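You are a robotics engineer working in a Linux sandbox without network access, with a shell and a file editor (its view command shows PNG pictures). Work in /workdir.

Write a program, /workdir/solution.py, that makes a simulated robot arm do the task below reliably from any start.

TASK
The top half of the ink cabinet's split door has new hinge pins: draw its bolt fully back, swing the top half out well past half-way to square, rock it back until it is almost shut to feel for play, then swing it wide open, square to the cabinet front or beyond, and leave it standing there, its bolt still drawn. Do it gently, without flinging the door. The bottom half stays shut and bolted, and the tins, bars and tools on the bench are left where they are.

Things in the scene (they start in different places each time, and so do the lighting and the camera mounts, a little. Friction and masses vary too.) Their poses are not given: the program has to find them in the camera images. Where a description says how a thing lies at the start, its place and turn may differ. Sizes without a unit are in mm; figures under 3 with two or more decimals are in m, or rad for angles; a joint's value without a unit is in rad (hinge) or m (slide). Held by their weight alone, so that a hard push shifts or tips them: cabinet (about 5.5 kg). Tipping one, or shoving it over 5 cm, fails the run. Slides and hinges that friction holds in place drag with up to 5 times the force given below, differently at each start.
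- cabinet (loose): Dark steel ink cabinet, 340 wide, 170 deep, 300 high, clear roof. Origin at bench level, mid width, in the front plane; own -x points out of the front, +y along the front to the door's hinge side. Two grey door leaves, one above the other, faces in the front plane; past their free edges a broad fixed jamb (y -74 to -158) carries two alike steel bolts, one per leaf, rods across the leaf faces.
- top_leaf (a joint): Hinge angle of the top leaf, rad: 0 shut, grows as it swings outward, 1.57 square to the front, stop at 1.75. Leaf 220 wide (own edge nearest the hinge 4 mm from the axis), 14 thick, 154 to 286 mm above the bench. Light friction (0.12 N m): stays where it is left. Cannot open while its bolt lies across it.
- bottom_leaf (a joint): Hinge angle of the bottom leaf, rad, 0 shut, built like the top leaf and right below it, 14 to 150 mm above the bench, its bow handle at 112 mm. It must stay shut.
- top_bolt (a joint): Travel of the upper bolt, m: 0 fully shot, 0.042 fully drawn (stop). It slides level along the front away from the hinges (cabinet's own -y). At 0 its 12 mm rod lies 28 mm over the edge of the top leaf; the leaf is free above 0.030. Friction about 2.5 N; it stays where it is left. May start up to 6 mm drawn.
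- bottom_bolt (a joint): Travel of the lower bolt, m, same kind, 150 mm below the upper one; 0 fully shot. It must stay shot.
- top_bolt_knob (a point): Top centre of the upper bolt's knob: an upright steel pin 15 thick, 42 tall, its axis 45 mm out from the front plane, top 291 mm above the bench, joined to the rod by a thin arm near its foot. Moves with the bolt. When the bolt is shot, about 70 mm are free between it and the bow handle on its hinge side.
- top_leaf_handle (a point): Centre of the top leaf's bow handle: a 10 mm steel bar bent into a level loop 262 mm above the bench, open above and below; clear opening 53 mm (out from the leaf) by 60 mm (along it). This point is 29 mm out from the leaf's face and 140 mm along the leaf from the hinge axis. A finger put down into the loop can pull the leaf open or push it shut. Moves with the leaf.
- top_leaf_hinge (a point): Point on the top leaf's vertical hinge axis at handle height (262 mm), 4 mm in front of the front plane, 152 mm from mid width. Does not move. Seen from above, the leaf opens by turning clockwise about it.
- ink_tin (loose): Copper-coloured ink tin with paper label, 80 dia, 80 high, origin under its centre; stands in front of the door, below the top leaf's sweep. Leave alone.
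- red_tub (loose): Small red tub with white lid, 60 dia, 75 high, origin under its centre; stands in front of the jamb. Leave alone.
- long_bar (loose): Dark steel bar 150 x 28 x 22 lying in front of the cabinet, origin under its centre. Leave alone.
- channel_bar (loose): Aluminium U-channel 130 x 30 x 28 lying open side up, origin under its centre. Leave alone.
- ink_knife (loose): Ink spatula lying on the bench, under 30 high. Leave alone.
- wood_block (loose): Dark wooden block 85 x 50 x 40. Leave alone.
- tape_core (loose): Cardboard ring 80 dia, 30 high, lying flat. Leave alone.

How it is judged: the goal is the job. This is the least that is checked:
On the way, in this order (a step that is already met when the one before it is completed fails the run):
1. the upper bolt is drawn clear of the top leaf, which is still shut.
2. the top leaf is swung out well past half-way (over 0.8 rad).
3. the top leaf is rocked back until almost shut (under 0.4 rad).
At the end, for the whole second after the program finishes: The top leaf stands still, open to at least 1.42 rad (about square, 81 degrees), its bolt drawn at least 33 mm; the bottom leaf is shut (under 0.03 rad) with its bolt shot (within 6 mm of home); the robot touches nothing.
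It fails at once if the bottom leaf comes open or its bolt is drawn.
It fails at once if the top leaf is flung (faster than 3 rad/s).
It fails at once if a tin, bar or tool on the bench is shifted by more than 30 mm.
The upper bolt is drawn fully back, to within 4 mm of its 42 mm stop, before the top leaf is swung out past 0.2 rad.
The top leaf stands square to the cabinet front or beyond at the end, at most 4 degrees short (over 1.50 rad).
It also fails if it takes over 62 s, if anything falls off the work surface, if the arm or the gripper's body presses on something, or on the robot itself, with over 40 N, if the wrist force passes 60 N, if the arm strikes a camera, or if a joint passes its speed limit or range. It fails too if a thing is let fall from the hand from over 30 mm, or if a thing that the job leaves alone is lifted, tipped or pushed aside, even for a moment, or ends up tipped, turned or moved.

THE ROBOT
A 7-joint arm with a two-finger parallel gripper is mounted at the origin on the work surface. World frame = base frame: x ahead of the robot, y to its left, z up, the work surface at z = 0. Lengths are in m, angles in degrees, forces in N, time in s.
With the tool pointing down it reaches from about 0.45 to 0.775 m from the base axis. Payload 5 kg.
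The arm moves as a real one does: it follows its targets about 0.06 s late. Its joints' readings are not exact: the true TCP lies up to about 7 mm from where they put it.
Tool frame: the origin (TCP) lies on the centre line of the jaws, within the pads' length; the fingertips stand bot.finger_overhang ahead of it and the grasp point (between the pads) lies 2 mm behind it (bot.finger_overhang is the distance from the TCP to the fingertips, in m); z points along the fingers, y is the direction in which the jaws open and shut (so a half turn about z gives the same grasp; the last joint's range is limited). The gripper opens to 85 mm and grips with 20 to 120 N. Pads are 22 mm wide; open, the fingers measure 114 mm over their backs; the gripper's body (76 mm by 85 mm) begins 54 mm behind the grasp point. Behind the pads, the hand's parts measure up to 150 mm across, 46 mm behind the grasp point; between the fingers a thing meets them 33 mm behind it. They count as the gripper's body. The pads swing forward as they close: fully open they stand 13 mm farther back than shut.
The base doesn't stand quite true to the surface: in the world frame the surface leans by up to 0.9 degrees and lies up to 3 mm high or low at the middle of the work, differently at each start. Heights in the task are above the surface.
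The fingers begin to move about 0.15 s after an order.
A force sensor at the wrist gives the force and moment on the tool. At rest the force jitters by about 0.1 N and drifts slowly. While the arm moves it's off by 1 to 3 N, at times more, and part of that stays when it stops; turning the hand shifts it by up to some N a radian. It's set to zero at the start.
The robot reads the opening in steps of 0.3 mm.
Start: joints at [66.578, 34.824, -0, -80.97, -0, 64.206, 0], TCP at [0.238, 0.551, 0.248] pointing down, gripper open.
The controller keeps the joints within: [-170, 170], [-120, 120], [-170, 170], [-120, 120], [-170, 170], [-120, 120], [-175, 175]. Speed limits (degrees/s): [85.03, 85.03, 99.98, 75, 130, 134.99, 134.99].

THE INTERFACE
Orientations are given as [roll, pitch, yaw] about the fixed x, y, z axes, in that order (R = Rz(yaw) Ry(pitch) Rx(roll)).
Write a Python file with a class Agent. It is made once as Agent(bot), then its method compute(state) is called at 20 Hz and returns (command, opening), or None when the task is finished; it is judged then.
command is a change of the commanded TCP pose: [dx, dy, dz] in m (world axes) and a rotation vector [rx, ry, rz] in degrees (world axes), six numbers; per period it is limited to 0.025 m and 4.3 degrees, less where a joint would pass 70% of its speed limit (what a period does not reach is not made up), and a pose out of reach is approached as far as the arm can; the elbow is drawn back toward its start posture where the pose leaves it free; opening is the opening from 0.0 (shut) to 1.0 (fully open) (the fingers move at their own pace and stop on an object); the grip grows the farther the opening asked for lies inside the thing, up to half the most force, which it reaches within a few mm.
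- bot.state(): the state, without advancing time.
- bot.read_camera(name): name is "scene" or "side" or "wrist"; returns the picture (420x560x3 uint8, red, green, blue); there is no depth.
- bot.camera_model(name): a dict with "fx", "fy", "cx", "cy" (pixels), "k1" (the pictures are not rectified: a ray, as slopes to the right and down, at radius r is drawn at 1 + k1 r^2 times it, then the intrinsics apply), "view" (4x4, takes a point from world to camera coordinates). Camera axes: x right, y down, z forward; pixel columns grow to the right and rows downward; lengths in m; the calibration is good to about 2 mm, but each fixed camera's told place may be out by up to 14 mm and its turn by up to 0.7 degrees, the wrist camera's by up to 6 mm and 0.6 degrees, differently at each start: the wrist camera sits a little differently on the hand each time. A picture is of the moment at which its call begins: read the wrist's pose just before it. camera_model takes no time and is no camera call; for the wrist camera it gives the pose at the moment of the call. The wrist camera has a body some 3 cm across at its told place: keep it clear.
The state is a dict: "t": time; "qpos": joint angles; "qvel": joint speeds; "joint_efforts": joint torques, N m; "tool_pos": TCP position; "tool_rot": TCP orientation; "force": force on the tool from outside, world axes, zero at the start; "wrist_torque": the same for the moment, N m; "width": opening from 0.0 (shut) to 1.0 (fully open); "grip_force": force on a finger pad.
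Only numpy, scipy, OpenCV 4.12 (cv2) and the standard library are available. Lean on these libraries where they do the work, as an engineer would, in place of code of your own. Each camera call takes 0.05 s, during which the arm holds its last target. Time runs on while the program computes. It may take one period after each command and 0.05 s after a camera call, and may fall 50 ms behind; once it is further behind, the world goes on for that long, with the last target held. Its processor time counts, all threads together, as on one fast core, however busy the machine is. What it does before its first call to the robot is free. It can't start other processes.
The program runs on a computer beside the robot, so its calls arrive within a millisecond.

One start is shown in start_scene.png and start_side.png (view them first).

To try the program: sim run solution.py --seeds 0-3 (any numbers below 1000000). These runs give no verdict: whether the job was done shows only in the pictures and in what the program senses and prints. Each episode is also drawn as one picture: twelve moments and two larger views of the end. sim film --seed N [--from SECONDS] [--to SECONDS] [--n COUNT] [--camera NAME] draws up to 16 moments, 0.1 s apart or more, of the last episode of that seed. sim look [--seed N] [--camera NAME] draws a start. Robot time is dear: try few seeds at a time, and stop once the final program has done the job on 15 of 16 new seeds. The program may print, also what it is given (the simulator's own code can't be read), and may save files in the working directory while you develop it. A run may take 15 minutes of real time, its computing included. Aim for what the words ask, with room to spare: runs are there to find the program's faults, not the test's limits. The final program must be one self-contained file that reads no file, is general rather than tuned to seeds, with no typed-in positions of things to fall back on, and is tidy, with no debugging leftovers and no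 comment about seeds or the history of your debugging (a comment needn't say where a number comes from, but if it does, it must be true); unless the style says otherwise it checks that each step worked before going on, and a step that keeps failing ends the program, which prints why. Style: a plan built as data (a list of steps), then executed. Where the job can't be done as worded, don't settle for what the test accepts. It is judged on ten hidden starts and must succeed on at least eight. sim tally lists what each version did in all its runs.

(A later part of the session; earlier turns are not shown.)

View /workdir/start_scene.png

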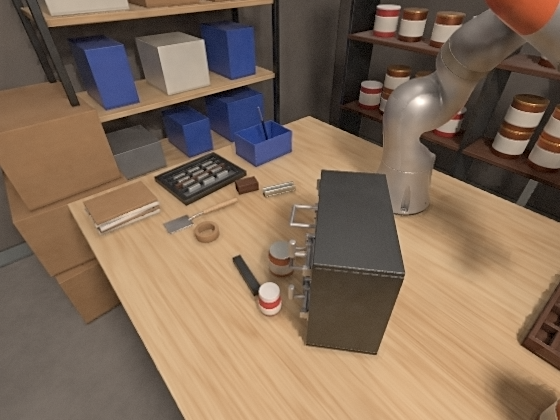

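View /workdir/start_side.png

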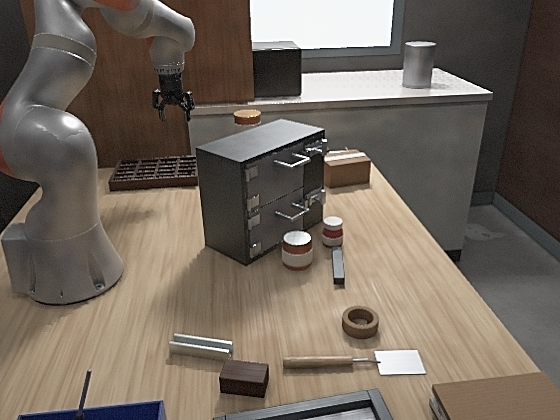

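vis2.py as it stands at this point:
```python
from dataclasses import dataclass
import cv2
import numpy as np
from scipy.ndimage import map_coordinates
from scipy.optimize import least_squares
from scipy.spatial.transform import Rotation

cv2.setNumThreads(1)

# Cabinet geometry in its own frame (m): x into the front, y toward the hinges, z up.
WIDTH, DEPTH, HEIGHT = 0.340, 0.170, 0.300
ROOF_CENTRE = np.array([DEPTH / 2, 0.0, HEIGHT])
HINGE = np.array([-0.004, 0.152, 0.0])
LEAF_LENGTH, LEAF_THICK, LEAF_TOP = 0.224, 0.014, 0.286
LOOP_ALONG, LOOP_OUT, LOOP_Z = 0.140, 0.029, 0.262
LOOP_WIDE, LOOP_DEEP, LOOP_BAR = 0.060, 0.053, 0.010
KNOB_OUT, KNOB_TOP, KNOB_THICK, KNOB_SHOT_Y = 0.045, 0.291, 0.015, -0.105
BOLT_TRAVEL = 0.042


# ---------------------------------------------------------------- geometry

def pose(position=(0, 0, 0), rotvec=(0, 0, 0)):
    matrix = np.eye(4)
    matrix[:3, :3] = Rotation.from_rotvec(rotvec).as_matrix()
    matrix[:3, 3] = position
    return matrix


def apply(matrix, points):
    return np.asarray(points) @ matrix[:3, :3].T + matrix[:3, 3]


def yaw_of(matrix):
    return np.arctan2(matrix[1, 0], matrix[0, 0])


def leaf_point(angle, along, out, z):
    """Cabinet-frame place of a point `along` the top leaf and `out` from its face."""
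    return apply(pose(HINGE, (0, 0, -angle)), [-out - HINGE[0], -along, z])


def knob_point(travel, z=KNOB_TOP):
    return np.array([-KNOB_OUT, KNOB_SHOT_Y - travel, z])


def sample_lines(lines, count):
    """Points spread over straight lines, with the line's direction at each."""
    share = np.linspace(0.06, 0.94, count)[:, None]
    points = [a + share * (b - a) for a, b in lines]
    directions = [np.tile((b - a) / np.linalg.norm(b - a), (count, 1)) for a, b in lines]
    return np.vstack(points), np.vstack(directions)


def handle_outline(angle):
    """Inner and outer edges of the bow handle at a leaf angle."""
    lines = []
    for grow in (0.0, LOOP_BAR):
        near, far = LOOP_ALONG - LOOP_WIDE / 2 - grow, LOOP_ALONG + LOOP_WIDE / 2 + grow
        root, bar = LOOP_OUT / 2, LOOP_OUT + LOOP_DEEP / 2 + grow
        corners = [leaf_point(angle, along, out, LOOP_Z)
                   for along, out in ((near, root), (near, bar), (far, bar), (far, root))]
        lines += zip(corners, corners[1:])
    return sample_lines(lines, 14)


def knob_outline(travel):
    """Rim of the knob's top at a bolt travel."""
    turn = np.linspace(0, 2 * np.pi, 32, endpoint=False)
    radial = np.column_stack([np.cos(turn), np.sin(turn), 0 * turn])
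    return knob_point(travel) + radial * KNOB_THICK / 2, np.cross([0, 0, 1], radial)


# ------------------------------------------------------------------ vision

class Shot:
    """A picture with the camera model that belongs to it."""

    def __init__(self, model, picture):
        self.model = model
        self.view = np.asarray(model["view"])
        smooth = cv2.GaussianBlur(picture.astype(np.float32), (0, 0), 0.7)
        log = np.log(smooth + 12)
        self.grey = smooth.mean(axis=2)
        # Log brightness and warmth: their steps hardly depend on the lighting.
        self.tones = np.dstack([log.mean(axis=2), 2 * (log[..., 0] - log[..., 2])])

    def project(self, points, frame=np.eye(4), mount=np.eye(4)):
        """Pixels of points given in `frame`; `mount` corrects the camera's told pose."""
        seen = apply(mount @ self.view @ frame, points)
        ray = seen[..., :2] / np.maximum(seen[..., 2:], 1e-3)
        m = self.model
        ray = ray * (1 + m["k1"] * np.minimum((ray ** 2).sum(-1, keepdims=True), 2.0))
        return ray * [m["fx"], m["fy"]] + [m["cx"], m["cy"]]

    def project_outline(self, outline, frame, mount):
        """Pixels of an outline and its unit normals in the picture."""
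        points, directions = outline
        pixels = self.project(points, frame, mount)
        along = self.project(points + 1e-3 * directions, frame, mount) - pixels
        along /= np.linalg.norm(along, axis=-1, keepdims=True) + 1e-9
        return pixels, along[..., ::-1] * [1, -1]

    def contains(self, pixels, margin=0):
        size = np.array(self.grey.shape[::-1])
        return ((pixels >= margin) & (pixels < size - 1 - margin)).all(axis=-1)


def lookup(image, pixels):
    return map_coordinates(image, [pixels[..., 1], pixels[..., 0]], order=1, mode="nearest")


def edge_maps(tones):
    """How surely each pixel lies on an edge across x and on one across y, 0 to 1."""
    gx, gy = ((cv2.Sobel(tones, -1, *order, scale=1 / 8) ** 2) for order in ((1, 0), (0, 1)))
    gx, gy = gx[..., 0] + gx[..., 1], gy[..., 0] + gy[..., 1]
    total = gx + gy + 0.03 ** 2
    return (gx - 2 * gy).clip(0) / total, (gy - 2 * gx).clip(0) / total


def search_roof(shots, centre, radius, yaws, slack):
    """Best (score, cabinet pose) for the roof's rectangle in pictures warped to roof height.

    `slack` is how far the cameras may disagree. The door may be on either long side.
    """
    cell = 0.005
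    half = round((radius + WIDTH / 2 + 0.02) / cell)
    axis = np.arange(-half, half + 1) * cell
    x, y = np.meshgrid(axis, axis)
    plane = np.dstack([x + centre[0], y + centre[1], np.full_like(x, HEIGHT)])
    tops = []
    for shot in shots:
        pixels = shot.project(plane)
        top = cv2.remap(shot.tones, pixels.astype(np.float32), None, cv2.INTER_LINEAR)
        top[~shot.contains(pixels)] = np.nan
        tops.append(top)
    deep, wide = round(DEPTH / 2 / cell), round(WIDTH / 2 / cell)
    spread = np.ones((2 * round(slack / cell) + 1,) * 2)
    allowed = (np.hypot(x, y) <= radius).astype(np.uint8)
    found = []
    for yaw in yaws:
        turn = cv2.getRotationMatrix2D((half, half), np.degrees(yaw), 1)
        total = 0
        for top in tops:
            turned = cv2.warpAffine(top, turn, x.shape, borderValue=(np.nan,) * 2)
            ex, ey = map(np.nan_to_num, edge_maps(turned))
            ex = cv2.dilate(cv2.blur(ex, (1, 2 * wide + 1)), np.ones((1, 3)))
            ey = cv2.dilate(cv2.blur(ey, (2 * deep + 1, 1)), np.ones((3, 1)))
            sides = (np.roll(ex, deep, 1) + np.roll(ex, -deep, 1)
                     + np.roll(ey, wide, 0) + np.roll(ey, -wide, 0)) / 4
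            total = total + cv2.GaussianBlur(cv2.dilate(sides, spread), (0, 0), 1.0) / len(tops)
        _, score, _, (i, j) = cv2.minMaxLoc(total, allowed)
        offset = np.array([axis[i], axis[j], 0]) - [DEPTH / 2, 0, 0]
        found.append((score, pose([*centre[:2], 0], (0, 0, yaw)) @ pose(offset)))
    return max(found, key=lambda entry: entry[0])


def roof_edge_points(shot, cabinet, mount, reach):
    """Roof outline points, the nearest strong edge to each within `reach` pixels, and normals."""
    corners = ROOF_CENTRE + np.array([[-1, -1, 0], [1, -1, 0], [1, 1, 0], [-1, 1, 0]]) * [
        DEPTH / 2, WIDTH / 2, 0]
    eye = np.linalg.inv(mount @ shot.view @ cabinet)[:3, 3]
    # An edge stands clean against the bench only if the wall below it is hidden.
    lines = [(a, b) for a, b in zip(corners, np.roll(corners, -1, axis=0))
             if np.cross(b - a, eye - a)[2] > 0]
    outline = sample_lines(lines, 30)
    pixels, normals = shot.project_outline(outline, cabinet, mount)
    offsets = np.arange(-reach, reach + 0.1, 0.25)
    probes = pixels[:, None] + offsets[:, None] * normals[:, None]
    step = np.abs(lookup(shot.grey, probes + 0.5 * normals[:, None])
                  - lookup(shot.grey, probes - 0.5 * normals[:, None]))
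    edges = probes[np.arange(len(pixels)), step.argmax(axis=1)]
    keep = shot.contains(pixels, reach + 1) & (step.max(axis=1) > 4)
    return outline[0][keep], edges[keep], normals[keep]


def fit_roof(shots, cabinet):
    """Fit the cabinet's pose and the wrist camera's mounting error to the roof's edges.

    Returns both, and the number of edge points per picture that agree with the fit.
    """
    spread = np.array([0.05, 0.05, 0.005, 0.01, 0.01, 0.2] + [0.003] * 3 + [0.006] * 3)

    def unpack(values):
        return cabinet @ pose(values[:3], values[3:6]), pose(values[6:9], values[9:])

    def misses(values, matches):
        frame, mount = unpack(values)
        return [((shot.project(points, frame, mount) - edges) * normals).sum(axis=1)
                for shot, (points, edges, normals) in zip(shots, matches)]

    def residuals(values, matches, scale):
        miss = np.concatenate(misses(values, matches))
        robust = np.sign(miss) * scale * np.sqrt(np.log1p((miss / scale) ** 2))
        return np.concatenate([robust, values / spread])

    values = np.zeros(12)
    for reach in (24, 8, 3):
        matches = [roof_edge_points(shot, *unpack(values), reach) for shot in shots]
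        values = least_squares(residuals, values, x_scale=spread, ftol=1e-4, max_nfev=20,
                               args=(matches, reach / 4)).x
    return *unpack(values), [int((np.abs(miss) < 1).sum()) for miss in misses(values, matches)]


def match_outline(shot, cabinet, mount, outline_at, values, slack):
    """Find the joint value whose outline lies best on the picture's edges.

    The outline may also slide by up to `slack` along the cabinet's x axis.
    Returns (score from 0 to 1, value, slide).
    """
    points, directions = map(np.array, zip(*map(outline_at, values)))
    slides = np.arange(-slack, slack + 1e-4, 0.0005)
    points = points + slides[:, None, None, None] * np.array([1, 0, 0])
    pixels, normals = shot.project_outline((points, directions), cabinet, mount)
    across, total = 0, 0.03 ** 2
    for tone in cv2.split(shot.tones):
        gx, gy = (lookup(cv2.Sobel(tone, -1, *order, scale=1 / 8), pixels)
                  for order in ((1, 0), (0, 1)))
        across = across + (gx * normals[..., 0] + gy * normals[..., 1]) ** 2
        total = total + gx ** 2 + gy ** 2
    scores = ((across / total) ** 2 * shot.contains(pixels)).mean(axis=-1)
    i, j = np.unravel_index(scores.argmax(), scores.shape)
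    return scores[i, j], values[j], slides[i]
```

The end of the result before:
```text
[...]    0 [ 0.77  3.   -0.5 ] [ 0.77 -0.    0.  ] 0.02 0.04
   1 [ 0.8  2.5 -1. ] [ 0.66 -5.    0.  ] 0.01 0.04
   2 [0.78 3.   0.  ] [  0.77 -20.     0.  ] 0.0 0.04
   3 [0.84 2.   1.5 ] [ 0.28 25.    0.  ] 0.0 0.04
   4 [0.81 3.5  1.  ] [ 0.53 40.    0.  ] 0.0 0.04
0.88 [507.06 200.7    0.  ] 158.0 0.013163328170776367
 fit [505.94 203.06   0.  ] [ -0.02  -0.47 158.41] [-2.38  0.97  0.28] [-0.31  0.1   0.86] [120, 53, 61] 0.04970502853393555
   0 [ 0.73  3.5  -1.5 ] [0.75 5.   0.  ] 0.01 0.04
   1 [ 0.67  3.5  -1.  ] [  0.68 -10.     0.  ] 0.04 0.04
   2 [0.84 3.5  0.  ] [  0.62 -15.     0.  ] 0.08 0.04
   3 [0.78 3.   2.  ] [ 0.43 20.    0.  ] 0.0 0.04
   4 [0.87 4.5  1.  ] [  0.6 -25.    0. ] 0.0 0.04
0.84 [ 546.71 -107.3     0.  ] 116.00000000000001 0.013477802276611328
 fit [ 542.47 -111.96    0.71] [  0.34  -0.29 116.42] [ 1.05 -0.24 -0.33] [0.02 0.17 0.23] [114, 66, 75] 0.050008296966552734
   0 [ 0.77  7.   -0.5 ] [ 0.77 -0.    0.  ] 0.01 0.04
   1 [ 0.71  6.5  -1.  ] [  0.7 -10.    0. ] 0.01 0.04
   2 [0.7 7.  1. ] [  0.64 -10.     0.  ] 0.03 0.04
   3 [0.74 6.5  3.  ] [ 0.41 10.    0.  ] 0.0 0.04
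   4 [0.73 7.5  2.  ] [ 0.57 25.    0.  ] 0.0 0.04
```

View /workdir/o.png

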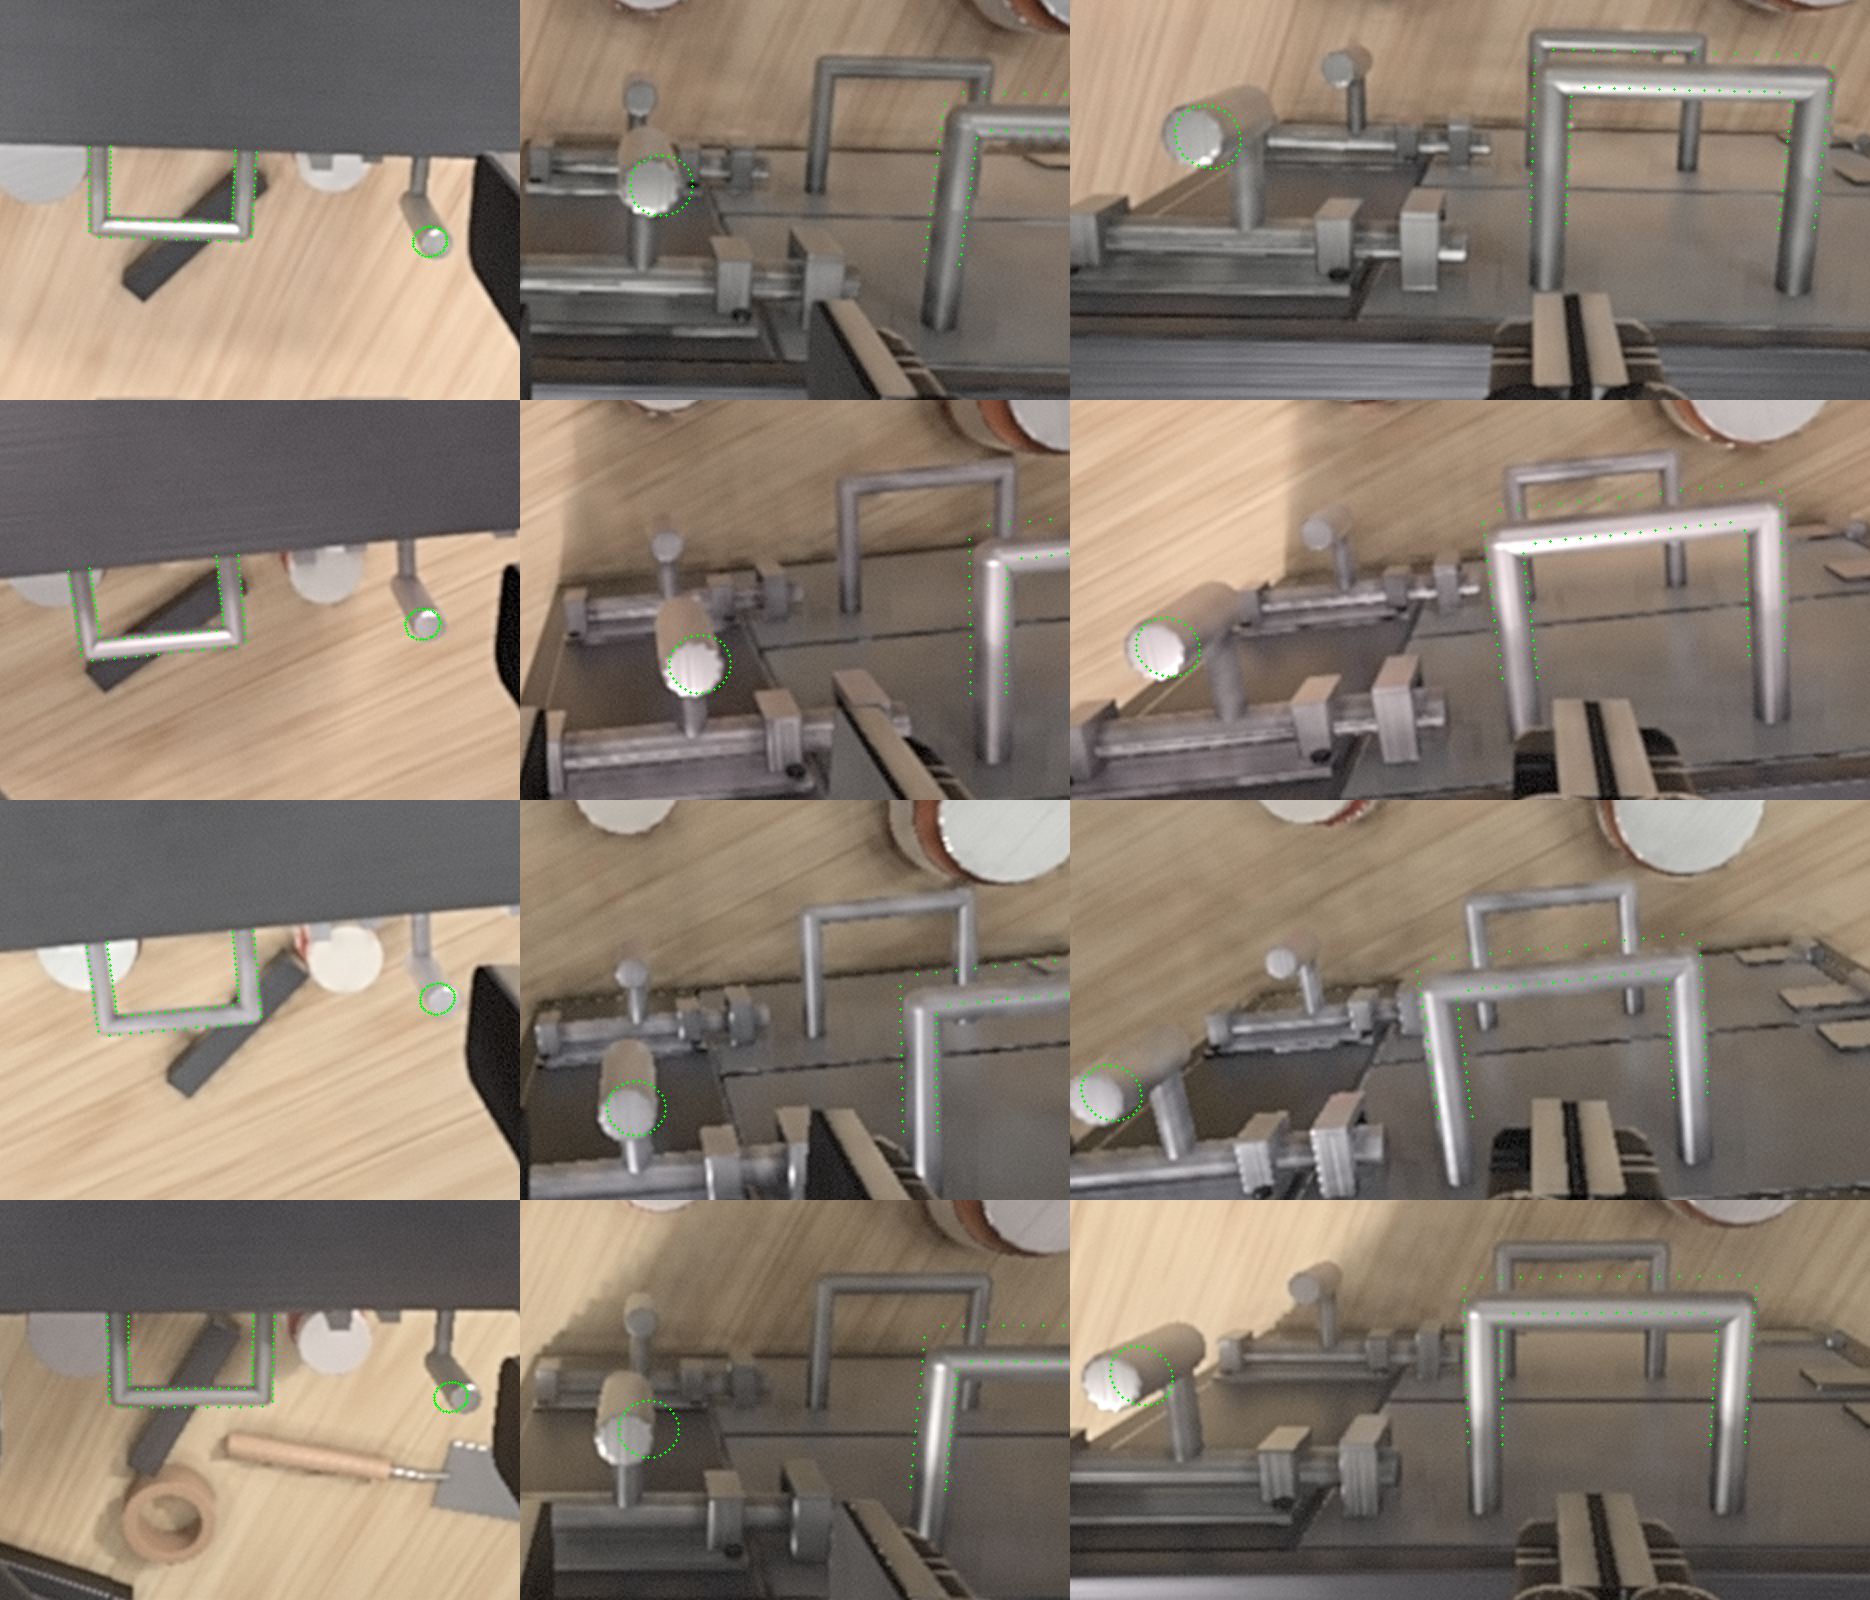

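```bash
cd /workdir; python3 - <<'E'
v=open('vis2.py').read()
head='''"""Unbolt the top leaf of the ink cabinet's door, try its swing, and leave it wide open.

The fixed cameras find the cabinet's roof. Three wrist pictures then give its exact pose and the
wrist camera's mounting error. The jaws grip the bolt's knob and draw it until the stop is felt;
shut, they dip into the bow handle and lead the leaf around its hinge. The wrist camera checks
the result of every step. Lengths are in m, angles in rad, forces in N.
"""
'''
v=head+v.replace("from dataclasses import dataclass\n","from typing import Callable, NamedTuple\n\n")
v=v.replace("LEAF_LENGTH, LEAF_THICK, LEAF_TOP = 0.224, 0.014, 0.286\n","")
v=v.replace("LOOP_OUT / 2, LOOP_OUT + LOOP_DEEP / 2 + grow","LOOP_OUT / 2, LOOP_DEEP + grow")
v=v.replace("BOLT_TRAVEL = 0.042\n",'''BOLT_TRAVEL, BOLT_MOST_DRAG = 0.042, 12.5

# Robot.
PERIOD = 0.05
JAW_SPAN, PAD_WIDTH = 0.085, 0.022
WORK_CENTRE, WORK_RADIUS = (0.55, 0.0), 0.42  # the part of the bench that is searched
WRIST_RANGE = np.radians(160)                 # hand's yaw either side of the arm's bearing

# Motion: TCP heights above the bench, mean speeds, and forces that break a move off.
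SURVEY_Z, TRANSIT_Z, HOVER_Z = 0.51, 0.42, 0.35
KNOB_GRIP_DEPTH, LOOP_DIP = 0.024, 0.012      # fingertips below knob top and handle centre
FREE_SPEED, NEAR_SPEED, CREEP_SPEED = 0.16, 0.05, 0.004
TURN_SPEED, SWING_SPEED = 0.85, 0.40
FREE_FORCE, NEAR_FORCE, LEAF_FORCE, BOLT_FORCE = 15.0, 9.0, 13.0, 24.0
STOP_FORCE = 4.0                              # rise over the bolt's drag that means its stop

# Checks.
ROOF_SCORE, OUTLINE_SCORE, ROOF_POINTS = 0.45, 0.35, 30
BOLT_TOLERANCE, LEAF_TOLERANCE = 0.003, 0.07
ATTEMPTS = 3
''')
v=v.replace('''def leaf_point(''','''def wrap(angle):
    return (angle + np.pi) % (2 * np.pi) - np.pi


def bearing(position):
    return np.arctan2(position[1], position[0])


def leaf_point(''',1)
v=v.replace('''    The outline may also slide by up to `slack` along the cabinet's x axis.
    Returns (score from 0 to 1, value, slide).''','''    The outline may also slide either way by the vector `slack`.
    Returns the score, 0 to 1, and the value.''')
v=v.replace('''    slides = np.arange(-slack, slack + 1e-4, 0.0005)
    points = points + slides[:, None, None, None] * np.array([1, 0, 0])
''','''    points = points + np.linspace(-1, 1, 15)[:, None, None, None] * slack
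''')
v=v.replace('''    i, j = np.unravel_index(scores.argmax(), scores.shape)
    return scores[i, j], values[j], slides[i]
''','''    scores = scores.max(axis=0)
    return scores.max(), values[scores.argmax()]
''')
v+='''

# ------------------------------------------------------------------ motion

class StepFailed(Exception):
    """A step did not have the effect it should."""


def require(condition, complaint):
    if not condition:
        raise StepFailed(complaint)


class Arm:
    """Moves of the downward-pointing hand. Each is a generator of per-period commands."""

    def __init__(self, state):
        self.state = state
        self.opening = state["width"]
        self.position = np.array(state["tool_pos"])
        self.yaw = np.radians(state["tool_rot"][2])

    @property
    def force(self):
        return np.array(self.state["force"])

    def command(self, position, yaw):
        yaw = np.clip(yaw, bearing(position) - WRIST_RANGE, bearing(position) + WRIST_RANGE)
        change = [*(position - self.position), 0.0, 0.0, np.degrees(yaw - self.yaw)]
        self.position, self.yaw = position, yaw
        return change, self.opening

    def wait(self, seconds):
        for _ in range(round(seconds / PERIOD)):
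            yield [0.0] * 6, self.opening

    def set_jaws(self, gap):
        """Order a gap between the pads and wait until the fingers stand still."""
        self.opening = gap / JAW_SPAN
        yield from self.wait(0.2)
        for _ in range(15):
            before = self.state["width"]
            yield from self.wait(0.1)
            if abs(self.state["width"] - before) < 0.005:
                return

    def follow(self, path, seconds, force_limit):
        """Run smoothly along path(0..1) -> (position, yaw); fail if the force changes too much."""
        rest = self.force
        phases = np.linspace(0, np.pi, max(round(seconds / PERIOD), 6) + 1)[1:]
        for share in (1 - np.cos(phases)) / 2:
            yield self.command(*path(share))
            load = np.linalg.norm(self.force - rest)
            require(load < force_limit, f"the hand met {load:.0f} N of resistance")

    def line(self, position, yaw, speed, force_limit):
        start, way, start_yaw = self.position, position - self.position, self.yaw
        seconds = max(np.linalg.norm(way) / speed, abs(yaw - start_yaw) / TURN_SPEED)
        yield from self.follow(lambda s: (start + s * way, start_yaw + s * (yaw - start_yaw)),
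                               seconds, force_limit)

    def go(self, position, yaw):
        """Move through free space, making up what the joints' speed limits cut off."""
        for _ in range(3):
            yield from self.line(position, yaw, FREE_SPEED, FREE_FORCE)
            yield from self.wait(0.25)
            slip = wrap(np.radians(self.state["tool_rot"][2]) - self.yaw)
            self.position, self.yaw = np.array(self.state["tool_pos"]), self.yaw + slip
            if np.linalg.norm(self.position - position) < 0.001 and abs(slip) < 0.01:
                return
        raise StepFailed(f"the arm cannot reach {np.round(position, 3)}")

    def rise(self, height, speed, force_limit):
        target = np.array([*self.position[:2], max(height, self.position[2])])
        yield from self.line(target, self.yaw, speed, force_limit)


# --------------------------------------------------------------------- job

class Job:
    """The steps of the task and what is known about the cabinet so far."""

    def __init__(self, bot, arm):
        self.bot, self.arm = bot, arm
        self.cabinet = None      # pose of the cabinet in the world
        self.mount = np.eye(4)   # correction to the wrist camera's told pose
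        self.leaf_angle = 0.0
        self.holding = None      # "knob" or "handle" while the fingers are down at one

    def shoot(self, camera):
        return Shot(self.bot.camera_model(camera), self.bot.read_camera(camera))

    def hand_yaw(self, leaf_angle):
        """Yaw that puts the jaws along the leaf and the wrist camera before its face."""
        arm_bearing, half_swing = bearing(self.cabinet[:3, 3]), np.pi / 4
        midway = arm_bearing + wrap(yaw_of(self.cabinet) + np.pi - half_swing - arm_bearing)
        return midway + half_swing - leaf_angle

    def in_loop(self, angle, out, z=None):
        """Hand pose with the shut fingers in the bow handle, or at height z above it."""
        if z is None:
            z = LOOP_Z - LOOP_DIP + self.bot.finger_overhang
        return apply(self.cabinet, leaf_point(angle, LOOP_ALONG, out, z)), self.hand_yaw(angle)

    def at_knob(self, travel, z=None):
        """Hand pose with the pads around the knob, or at height z above it."""
        if z is None:
            z = KNOB_TOP - KNOB_GRIP_DEPTH + self.bot.finger_overhang
        return apply(self.cabinet, knob_point(travel, z)), self.hand_yaw(0.0)

    def see_bolt(self):
        score, travel = match_outline(
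            self.shoot("wrist"), self.cabinet, self.mount, knob_outline,
            np.arange(-0.008, BOLT_TRAVEL + 0.008, 0.0005), np.array([0.005, 0, 0]))
        require(score > OUTLINE_SCORE, f"the bolt's knob is not in sight (score {score:.2f})")
        return travel

    def see_leaf(self):
        slack = leaf_point(self.leaf_angle, 0.004, 0, 0) - leaf_point(self.leaf_angle, 0, 0, 0)
        score, angle = match_outline(
            self.shoot("wrist"), self.cabinet, self.mount, handle_outline,
            self.leaf_angle + np.arange(-0.3, 0.3, 0.004), slack)
        require(score > OUTLINE_SCORE, f"the leaf's handle is not in sight (score {score:.2f})")
        self.leaf_angle = angle
        return angle

    def find_cabinet(self):
        yield from self.arm.rise(TRANSIT_Z, FREE_SPEED, FREE_FORCE)
        score, self.cabinet = search_roof(
            [self.shoot("scene"), self.shoot("side")], WORK_CENTRE, WORK_RADIUS,
            np.radians(np.arange(0, 180, 2)), slack=0.015)
        require(score > ROOF_SCORE, f"no cabinet in the fixed cameras (score {score:.2f})")
        return f"roof at {np.round(apply(self.cabinet, ROOF_CENTRE)[:2], 3)}"

    def survey_cabinet(self):
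        """Look down on the roof with the hand turned three ways, then tell front from back."""
        cabinet, shots = self.cabinet, []
        centre = apply(cabinet, ROOF_CENTRE)
        first_yaw = bearing(centre) + (yaw_of(cabinet) - bearing(centre)) % np.pi
        for yaw in first_yaw - np.array([0, 0.5, 1]) * np.pi:
            # Stand back a little so that the camera, ahead of the hand, is over the roof.
            spot = centre[:2] - 0.025 * np.array([np.cos(yaw), np.sin(yaw)])
            yield from self.arm.go(np.array([*spot, SURVEY_Z]), yaw)
            shots.append(self.shoot("wrist"))
            if len(shots) == 1:
                score, cabinet = search_roof(
                    shots, centre, 0.08, yaw_of(cabinet) + np.radians(np.arange(-15, 16)), slack=0)
                require(score > ROOF_SCORE, f"no roof under the wrist camera (score {score:.2f})")
                centre = apply(cabinet, ROOF_CENTRE)
        cabinet, self.mount, agreeing = fit_roof(shots, cabinet)
        require(min(agreeing) >= ROOF_POINTS, f"the roof's edges fit badly ({agreeing} points)")

        def handle_score(frame):
            return max(match_outline(shot, frame, self.mount, handle_outline, [0.0],
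                                     np.array([0.003, 0, 0]))[0] for shot in shots)

        self.cabinet = max(cabinet, cabinet @ pose((DEPTH, 0, 0), (0, 0, np.pi)), key=handle_score)
        require(handle_score(self.cabinet) > OUTLINE_SCORE, "no shut leaf's handle on either side")
        return (f"origin at {np.round(self.cabinet[:3, 3], 3)}, "
                f"turned {np.degrees(yaw_of(self.cabinet)):.1f} degrees")

    def draw_bolt(self):
        arm = self.arm
        arm.opening = 0.5
        yield from arm.go(*self.at_knob(0.003, HOVER_Z))
        travel = self.see_bolt()
        yield from arm.go(*self.at_knob(travel, HOVER_Z))
        self.holding = "knob"
        yield from arm.line(*self.at_knob(travel), NEAR_SPEED, NEAR_FORCE)
        rest = arm.force
        yield from arm.set_jaws(KNOB_THICK - 0.003)
        gap = arm.state["width"] * JAW_SPAN
        require(arm.state["grip_force"] > 2 and abs(gap - KNOB_THICK) < 0.004,
                f"the jaws missed the knob (gap {gap * 1000:.0f} mm)")
        pull = yield from self.pull_to_stop(travel, rest)
        yield from self.withdraw()
        travel = self.see_bolt()
        require(travel > BOLT_TRAVEL - BOLT_TOLERANCE,
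                f"the bolt is drawn only {travel * 1000:.0f} mm")
        return f"pulled with {pull:.0f} N at the end, seen drawn {travel * 1000:.1f} mm"

    def pull_to_stop(self, travel, rest):
        """Draw the gripped knob most of the way, then creep until the pull rises over the drag."""
        arm, creep_from, pulls = self.arm, BOLT_TRAVEL - 0.007, []
        has_run_up = travel < creep_from - 0.005
        if has_run_up:
            yield from arm.line(*self.at_knob(creep_from), NEAR_SPEED / 2, BOLT_FORCE)
            travel = creep_from
        for target in np.arange(travel, BOLT_TRAVEL + 0.005, CREEP_SPEED * PERIOD):
            yield arm.command(*self.at_knob(target))
            pulls.append((arm.force - rest) @ self.cabinet[:3, 1])
            drag = np.median(pulls[:12]) if has_run_up else BOLT_MOST_DRAG
            at_stop = pulls[-1] > drag + STOP_FORCE and target > BOLT_TRAVEL - BOLT_TOLERANCE
            if at_stop or pulls[-1] > BOLT_FORCE:
                break
        return pulls[-1]

    def enter_handle(self):
        arm = self.arm
        arm.opening = 0.0
        yield from arm.go(*self.in_loop(self.leaf_angle, LOOP_OUT, HOVER_Z))
        yield from arm.set_jaws(0.0)
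        angle = self.see_leaf()
        yield from arm.go(*self.in_loop(angle, LOOP_OUT, HOVER_Z))
        self.holding = "handle"
        yield from arm.line(*self.in_loop(angle, LOOP_OUT), NEAR_SPEED, NEAR_FORCE)

    def swing_leaf(self, goal):
        """Lead the leaf to an angle: pull on the handle's bar, or push on the leaf's face."""
        if self.holding != "handle":
            yield from self.enter_handle()
        arm, start = self.arm, self.leaf_angle
        out = LOOP_DEEP - PAD_WIDTH / 2 if goal > start else PAD_WIDTH / 2

        def arc(share):
            self.leaf_angle = start + share * (goal - start)
            return self.in_loop(self.leaf_angle, out)

        yield from arm.line(*self.in_loop(start, out), NEAR_SPEED / 2, LEAF_FORCE)
        yield from arm.follow(arc, abs(goal - start) / SWING_SPEED, LEAF_FORCE)
        yield from arm.wait(0.25)
        return self.check_leaf(goal)

    def check_leaf(self, goal):
        angle = self.see_leaf()
        require(abs(angle - goal) < LEAF_TOLERANCE,
                f"the leaf stands at {angle:.2f} rad, not at {goal:.2f}")
        return f"leaf seen at {angle:.2f} rad"

    def leave_leaf(self, goal):
        """Take the hand away, first setting the leaf right if it does not stand at the goal."""
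        if abs(self.leaf_angle - goal) >= LEAF_TOLERANCE:
            yield from self.swing_leaf(goal)
        yield from self.withdraw()
        return self.check_leaf(goal)

    def withdraw(self):
        """Free the fingers from whatever they are at and lift them clear of the cabinet."""
        arm, holding, self.holding = self.arm, self.holding, None
        if holding == "knob":
            yield from arm.set_jaws(JAW_SPAN / 2)
        elif holding == "handle":
            height = apply(np.linalg.inv(self.cabinet), arm.position)[2]
            yield from arm.line(*self.in_loop(self.leaf_angle, LOOP_DEEP / 2, height),
                                NEAR_SPEED / 2, BOLT_FORCE)
        yield from arm.rise(HOVER_Z, 1.5 * NEAR_SPEED, BOLT_FORCE)
        yield from arm.wait(0.25)


# -------------------------------------------------------------------- plan

class Step(NamedTuple):
    name: str
    action: Callable
    arguments: tuple = ()


WELL_OUT, ALMOST_SHUT, WIDE_OPEN = 1.15, 0.17, 1.66

PLAN = [
    Step("find the cabinet", Job.find_cabinet),
    Step("survey the cabinet", Job.survey_cabinet),
    Step("draw the upper bolt", Job.draw_bolt),
    Step("swing the top leaf well out", Job.swing_leaf, (WELL_OUT,)),
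    Step("rock it back almost shut", Job.swing_leaf, (ALMOST_SHUT,)),
    Step("swing it wide open", Job.swing_leaf, (WIDE_OPEN,)),
    Step("leave it standing", Job.leave_leaf, (WIDE_OPEN,)),
]


def execute(plan, job):
    """Carry the steps out in order; retry one that fails, and stop if it keeps failing."""
    for step in plan:
        for attempt in range(1, ATTEMPTS + 1):
            try:
                outcome = yield from step.action(job, *step.arguments)
                print(f"{job.arm.state['t']:5.1f} s  {step.name}: {outcome}")
                break
            except StepFailed as failure:
                print(f"{job.arm.state['t']:5.1f} s  {step.name}: try {attempt} failed: {failure}")
            try:
                yield from job.withdraw()
            except StepFailed as failure:
                print(f"Stopped: cannot withdraw the hand: {failure}")
                return
        else:
            print(f"Stopped: could not {step.name} in {ATTEMPTS} tries")
            return
    print("Done")


class Agent:
    def __init__(self, bot):
        self.arm = Arm(bot.state())
        self.commands = execute(PLAN, Job(bot, self.arm))

    def compute(self, state):
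        self.arm.state = state
        return next(self.commands, None)
'''
open('solution.py','w').write(v)
E
cat > wrap.txt <<'E'

import pickle,time
_A=Agent; LOG=[]; PICS=[]; _mo=match_outline; _fr=fit_roof; _sr=search_roof
def match_outline(shot,c,m,o,v,s):
    r=_mo(shot,c,m,o,v,s)
    if len(v)>1: print('        match',o.__name__,np.round(r,4)); PICS.append((shot.pic,shot.project(o(r[1])[0],c,m)))
    return r
def fit_roof(s,c):
    r=_fr(s,c); print('        fit',r[2],(r[1][:3,3]*1e3).round(1)); return r
def search_roof(*a,**k):
    r=_sr(*a,**k); print('        roof',round(r[0],2)); return r
_si=Shot.__init__
def _i(s,m,p): _si(s,m,p); s.pic=p
Shot.__init__=_i
class Agent(_A):
    def __init__(s,bot):
        s.arm=Arm(bot.state()); s.job=Job(bot,s.arm); s.commands=execute(PLAN,s.job)
    def compute(s,st):
        r=_A.compute(s,st); LOG.append((dict(st),s.arm.position.copy(),s.job.holding,s.job.leaf_angle))
        if r is None:
            n='log_%d_%d.pkl'%(time.time(),s.job.cabinet[0,3]*1e4); print(n); pickle.dump((LOG,PICS,s.job.cabinet),open(n,'wb'))
        return r
E
cat solution.py wrap.txt > dev.py; sim run dev.py --seeds 0-1
```

```text
seed 0: ran (38.83 s, 0.28 s of it while the program computed)
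  peaks (forces smoothed over 0.04 s; joint_speed as a share of its limit): {'wrist_N': 14.32, 'joint_speed': 0.7}
  printed:
            roof 0.83
      1.1 s  find the cabinet: roof at [0.513 0.284]
            roof 0.9
            fit [116, 72, 106] [ 1.8  4.6 -0.6]
      8.5 s  survey the cabinet: origin at [0.565 0.209 0.005], turned 120.9 degrees
            match knob_outline [0.8107 0.0055]
            match knob_outline [0.7945 0.044 ]
     18.2 s  draw the upper bolt: pulled with 11 N at the end, seen drawn 44.0 mm
            match handle_outline [ 0.5614 -0.004 ]
            match handle_outline [0.472 1.146]
     26.2 s  swing the top leaf well out: leaf seen at 1.15 rad
            match handle_outline [0.495 0.17 ]
     30.2 s  rock it back almost shut: leaf seen at 0.17 rad
            match handle_outline [0.4661 1.66  ]
     35.5 s  swing it wide open: leaf seen at 1.66 rad
            match handle_outline [0.7554 1.656 ]
     37.4 s  leave it standing: leaf seen at 1.66 rad
    Done
    log_1799214418_5649.pkl
seed 1: ran (39.8 s, 0.35 s of it while the program computed)
  peaks (forces smoothed over 0.04 s; joint_speed as a share of its limit): {'wrist_N': 16.33, 'joint_speed': 0.7}
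  printed:
            roof 0.75
      1.1 s  find the cabinet: roof at [0.502 0.247]
            roof 0.87
            fit [110, 78, 114] [-4.4  2.6  0.6]
      8.6 s  survey the cabinet: origin at [0.56  0.222 0.   ], turned 150.4 degrees
            match knob_outline [0.6178 0.003 ]
            match knob_outline [0.616 0.046]
     18.8 s  draw the upper bolt: pulled with 14 N at the end, seen drawn 46.0 mm
            match handle_outline [ 0.6488 -0.004 ]
            match handle_outline [0.4798 1.134 ]
     27.0 s  swing the top leaf well out: leaf seen at 1.13 rad
            match handle_outline [0.6417 0.166 ]
     31.0 s  rock it back almost shut: leaf seen at 0.17 rad
            match handle_outline [0.4702 1.644 ]
     36.3 s  swing it wide open: leaf seen at 1.64 rad
            match handle_outline [0.7785 1.652 ]
     38.4 s  leave it standing: leaf seen at 1.65 rad
    Done
    log_1799214417_5597.pkl
seed 0 drawn, picture: /workdir/pics/film_12_0.png
seed 1 drawn, picture: /workdir/pics/film_12_1.png
2 run
```

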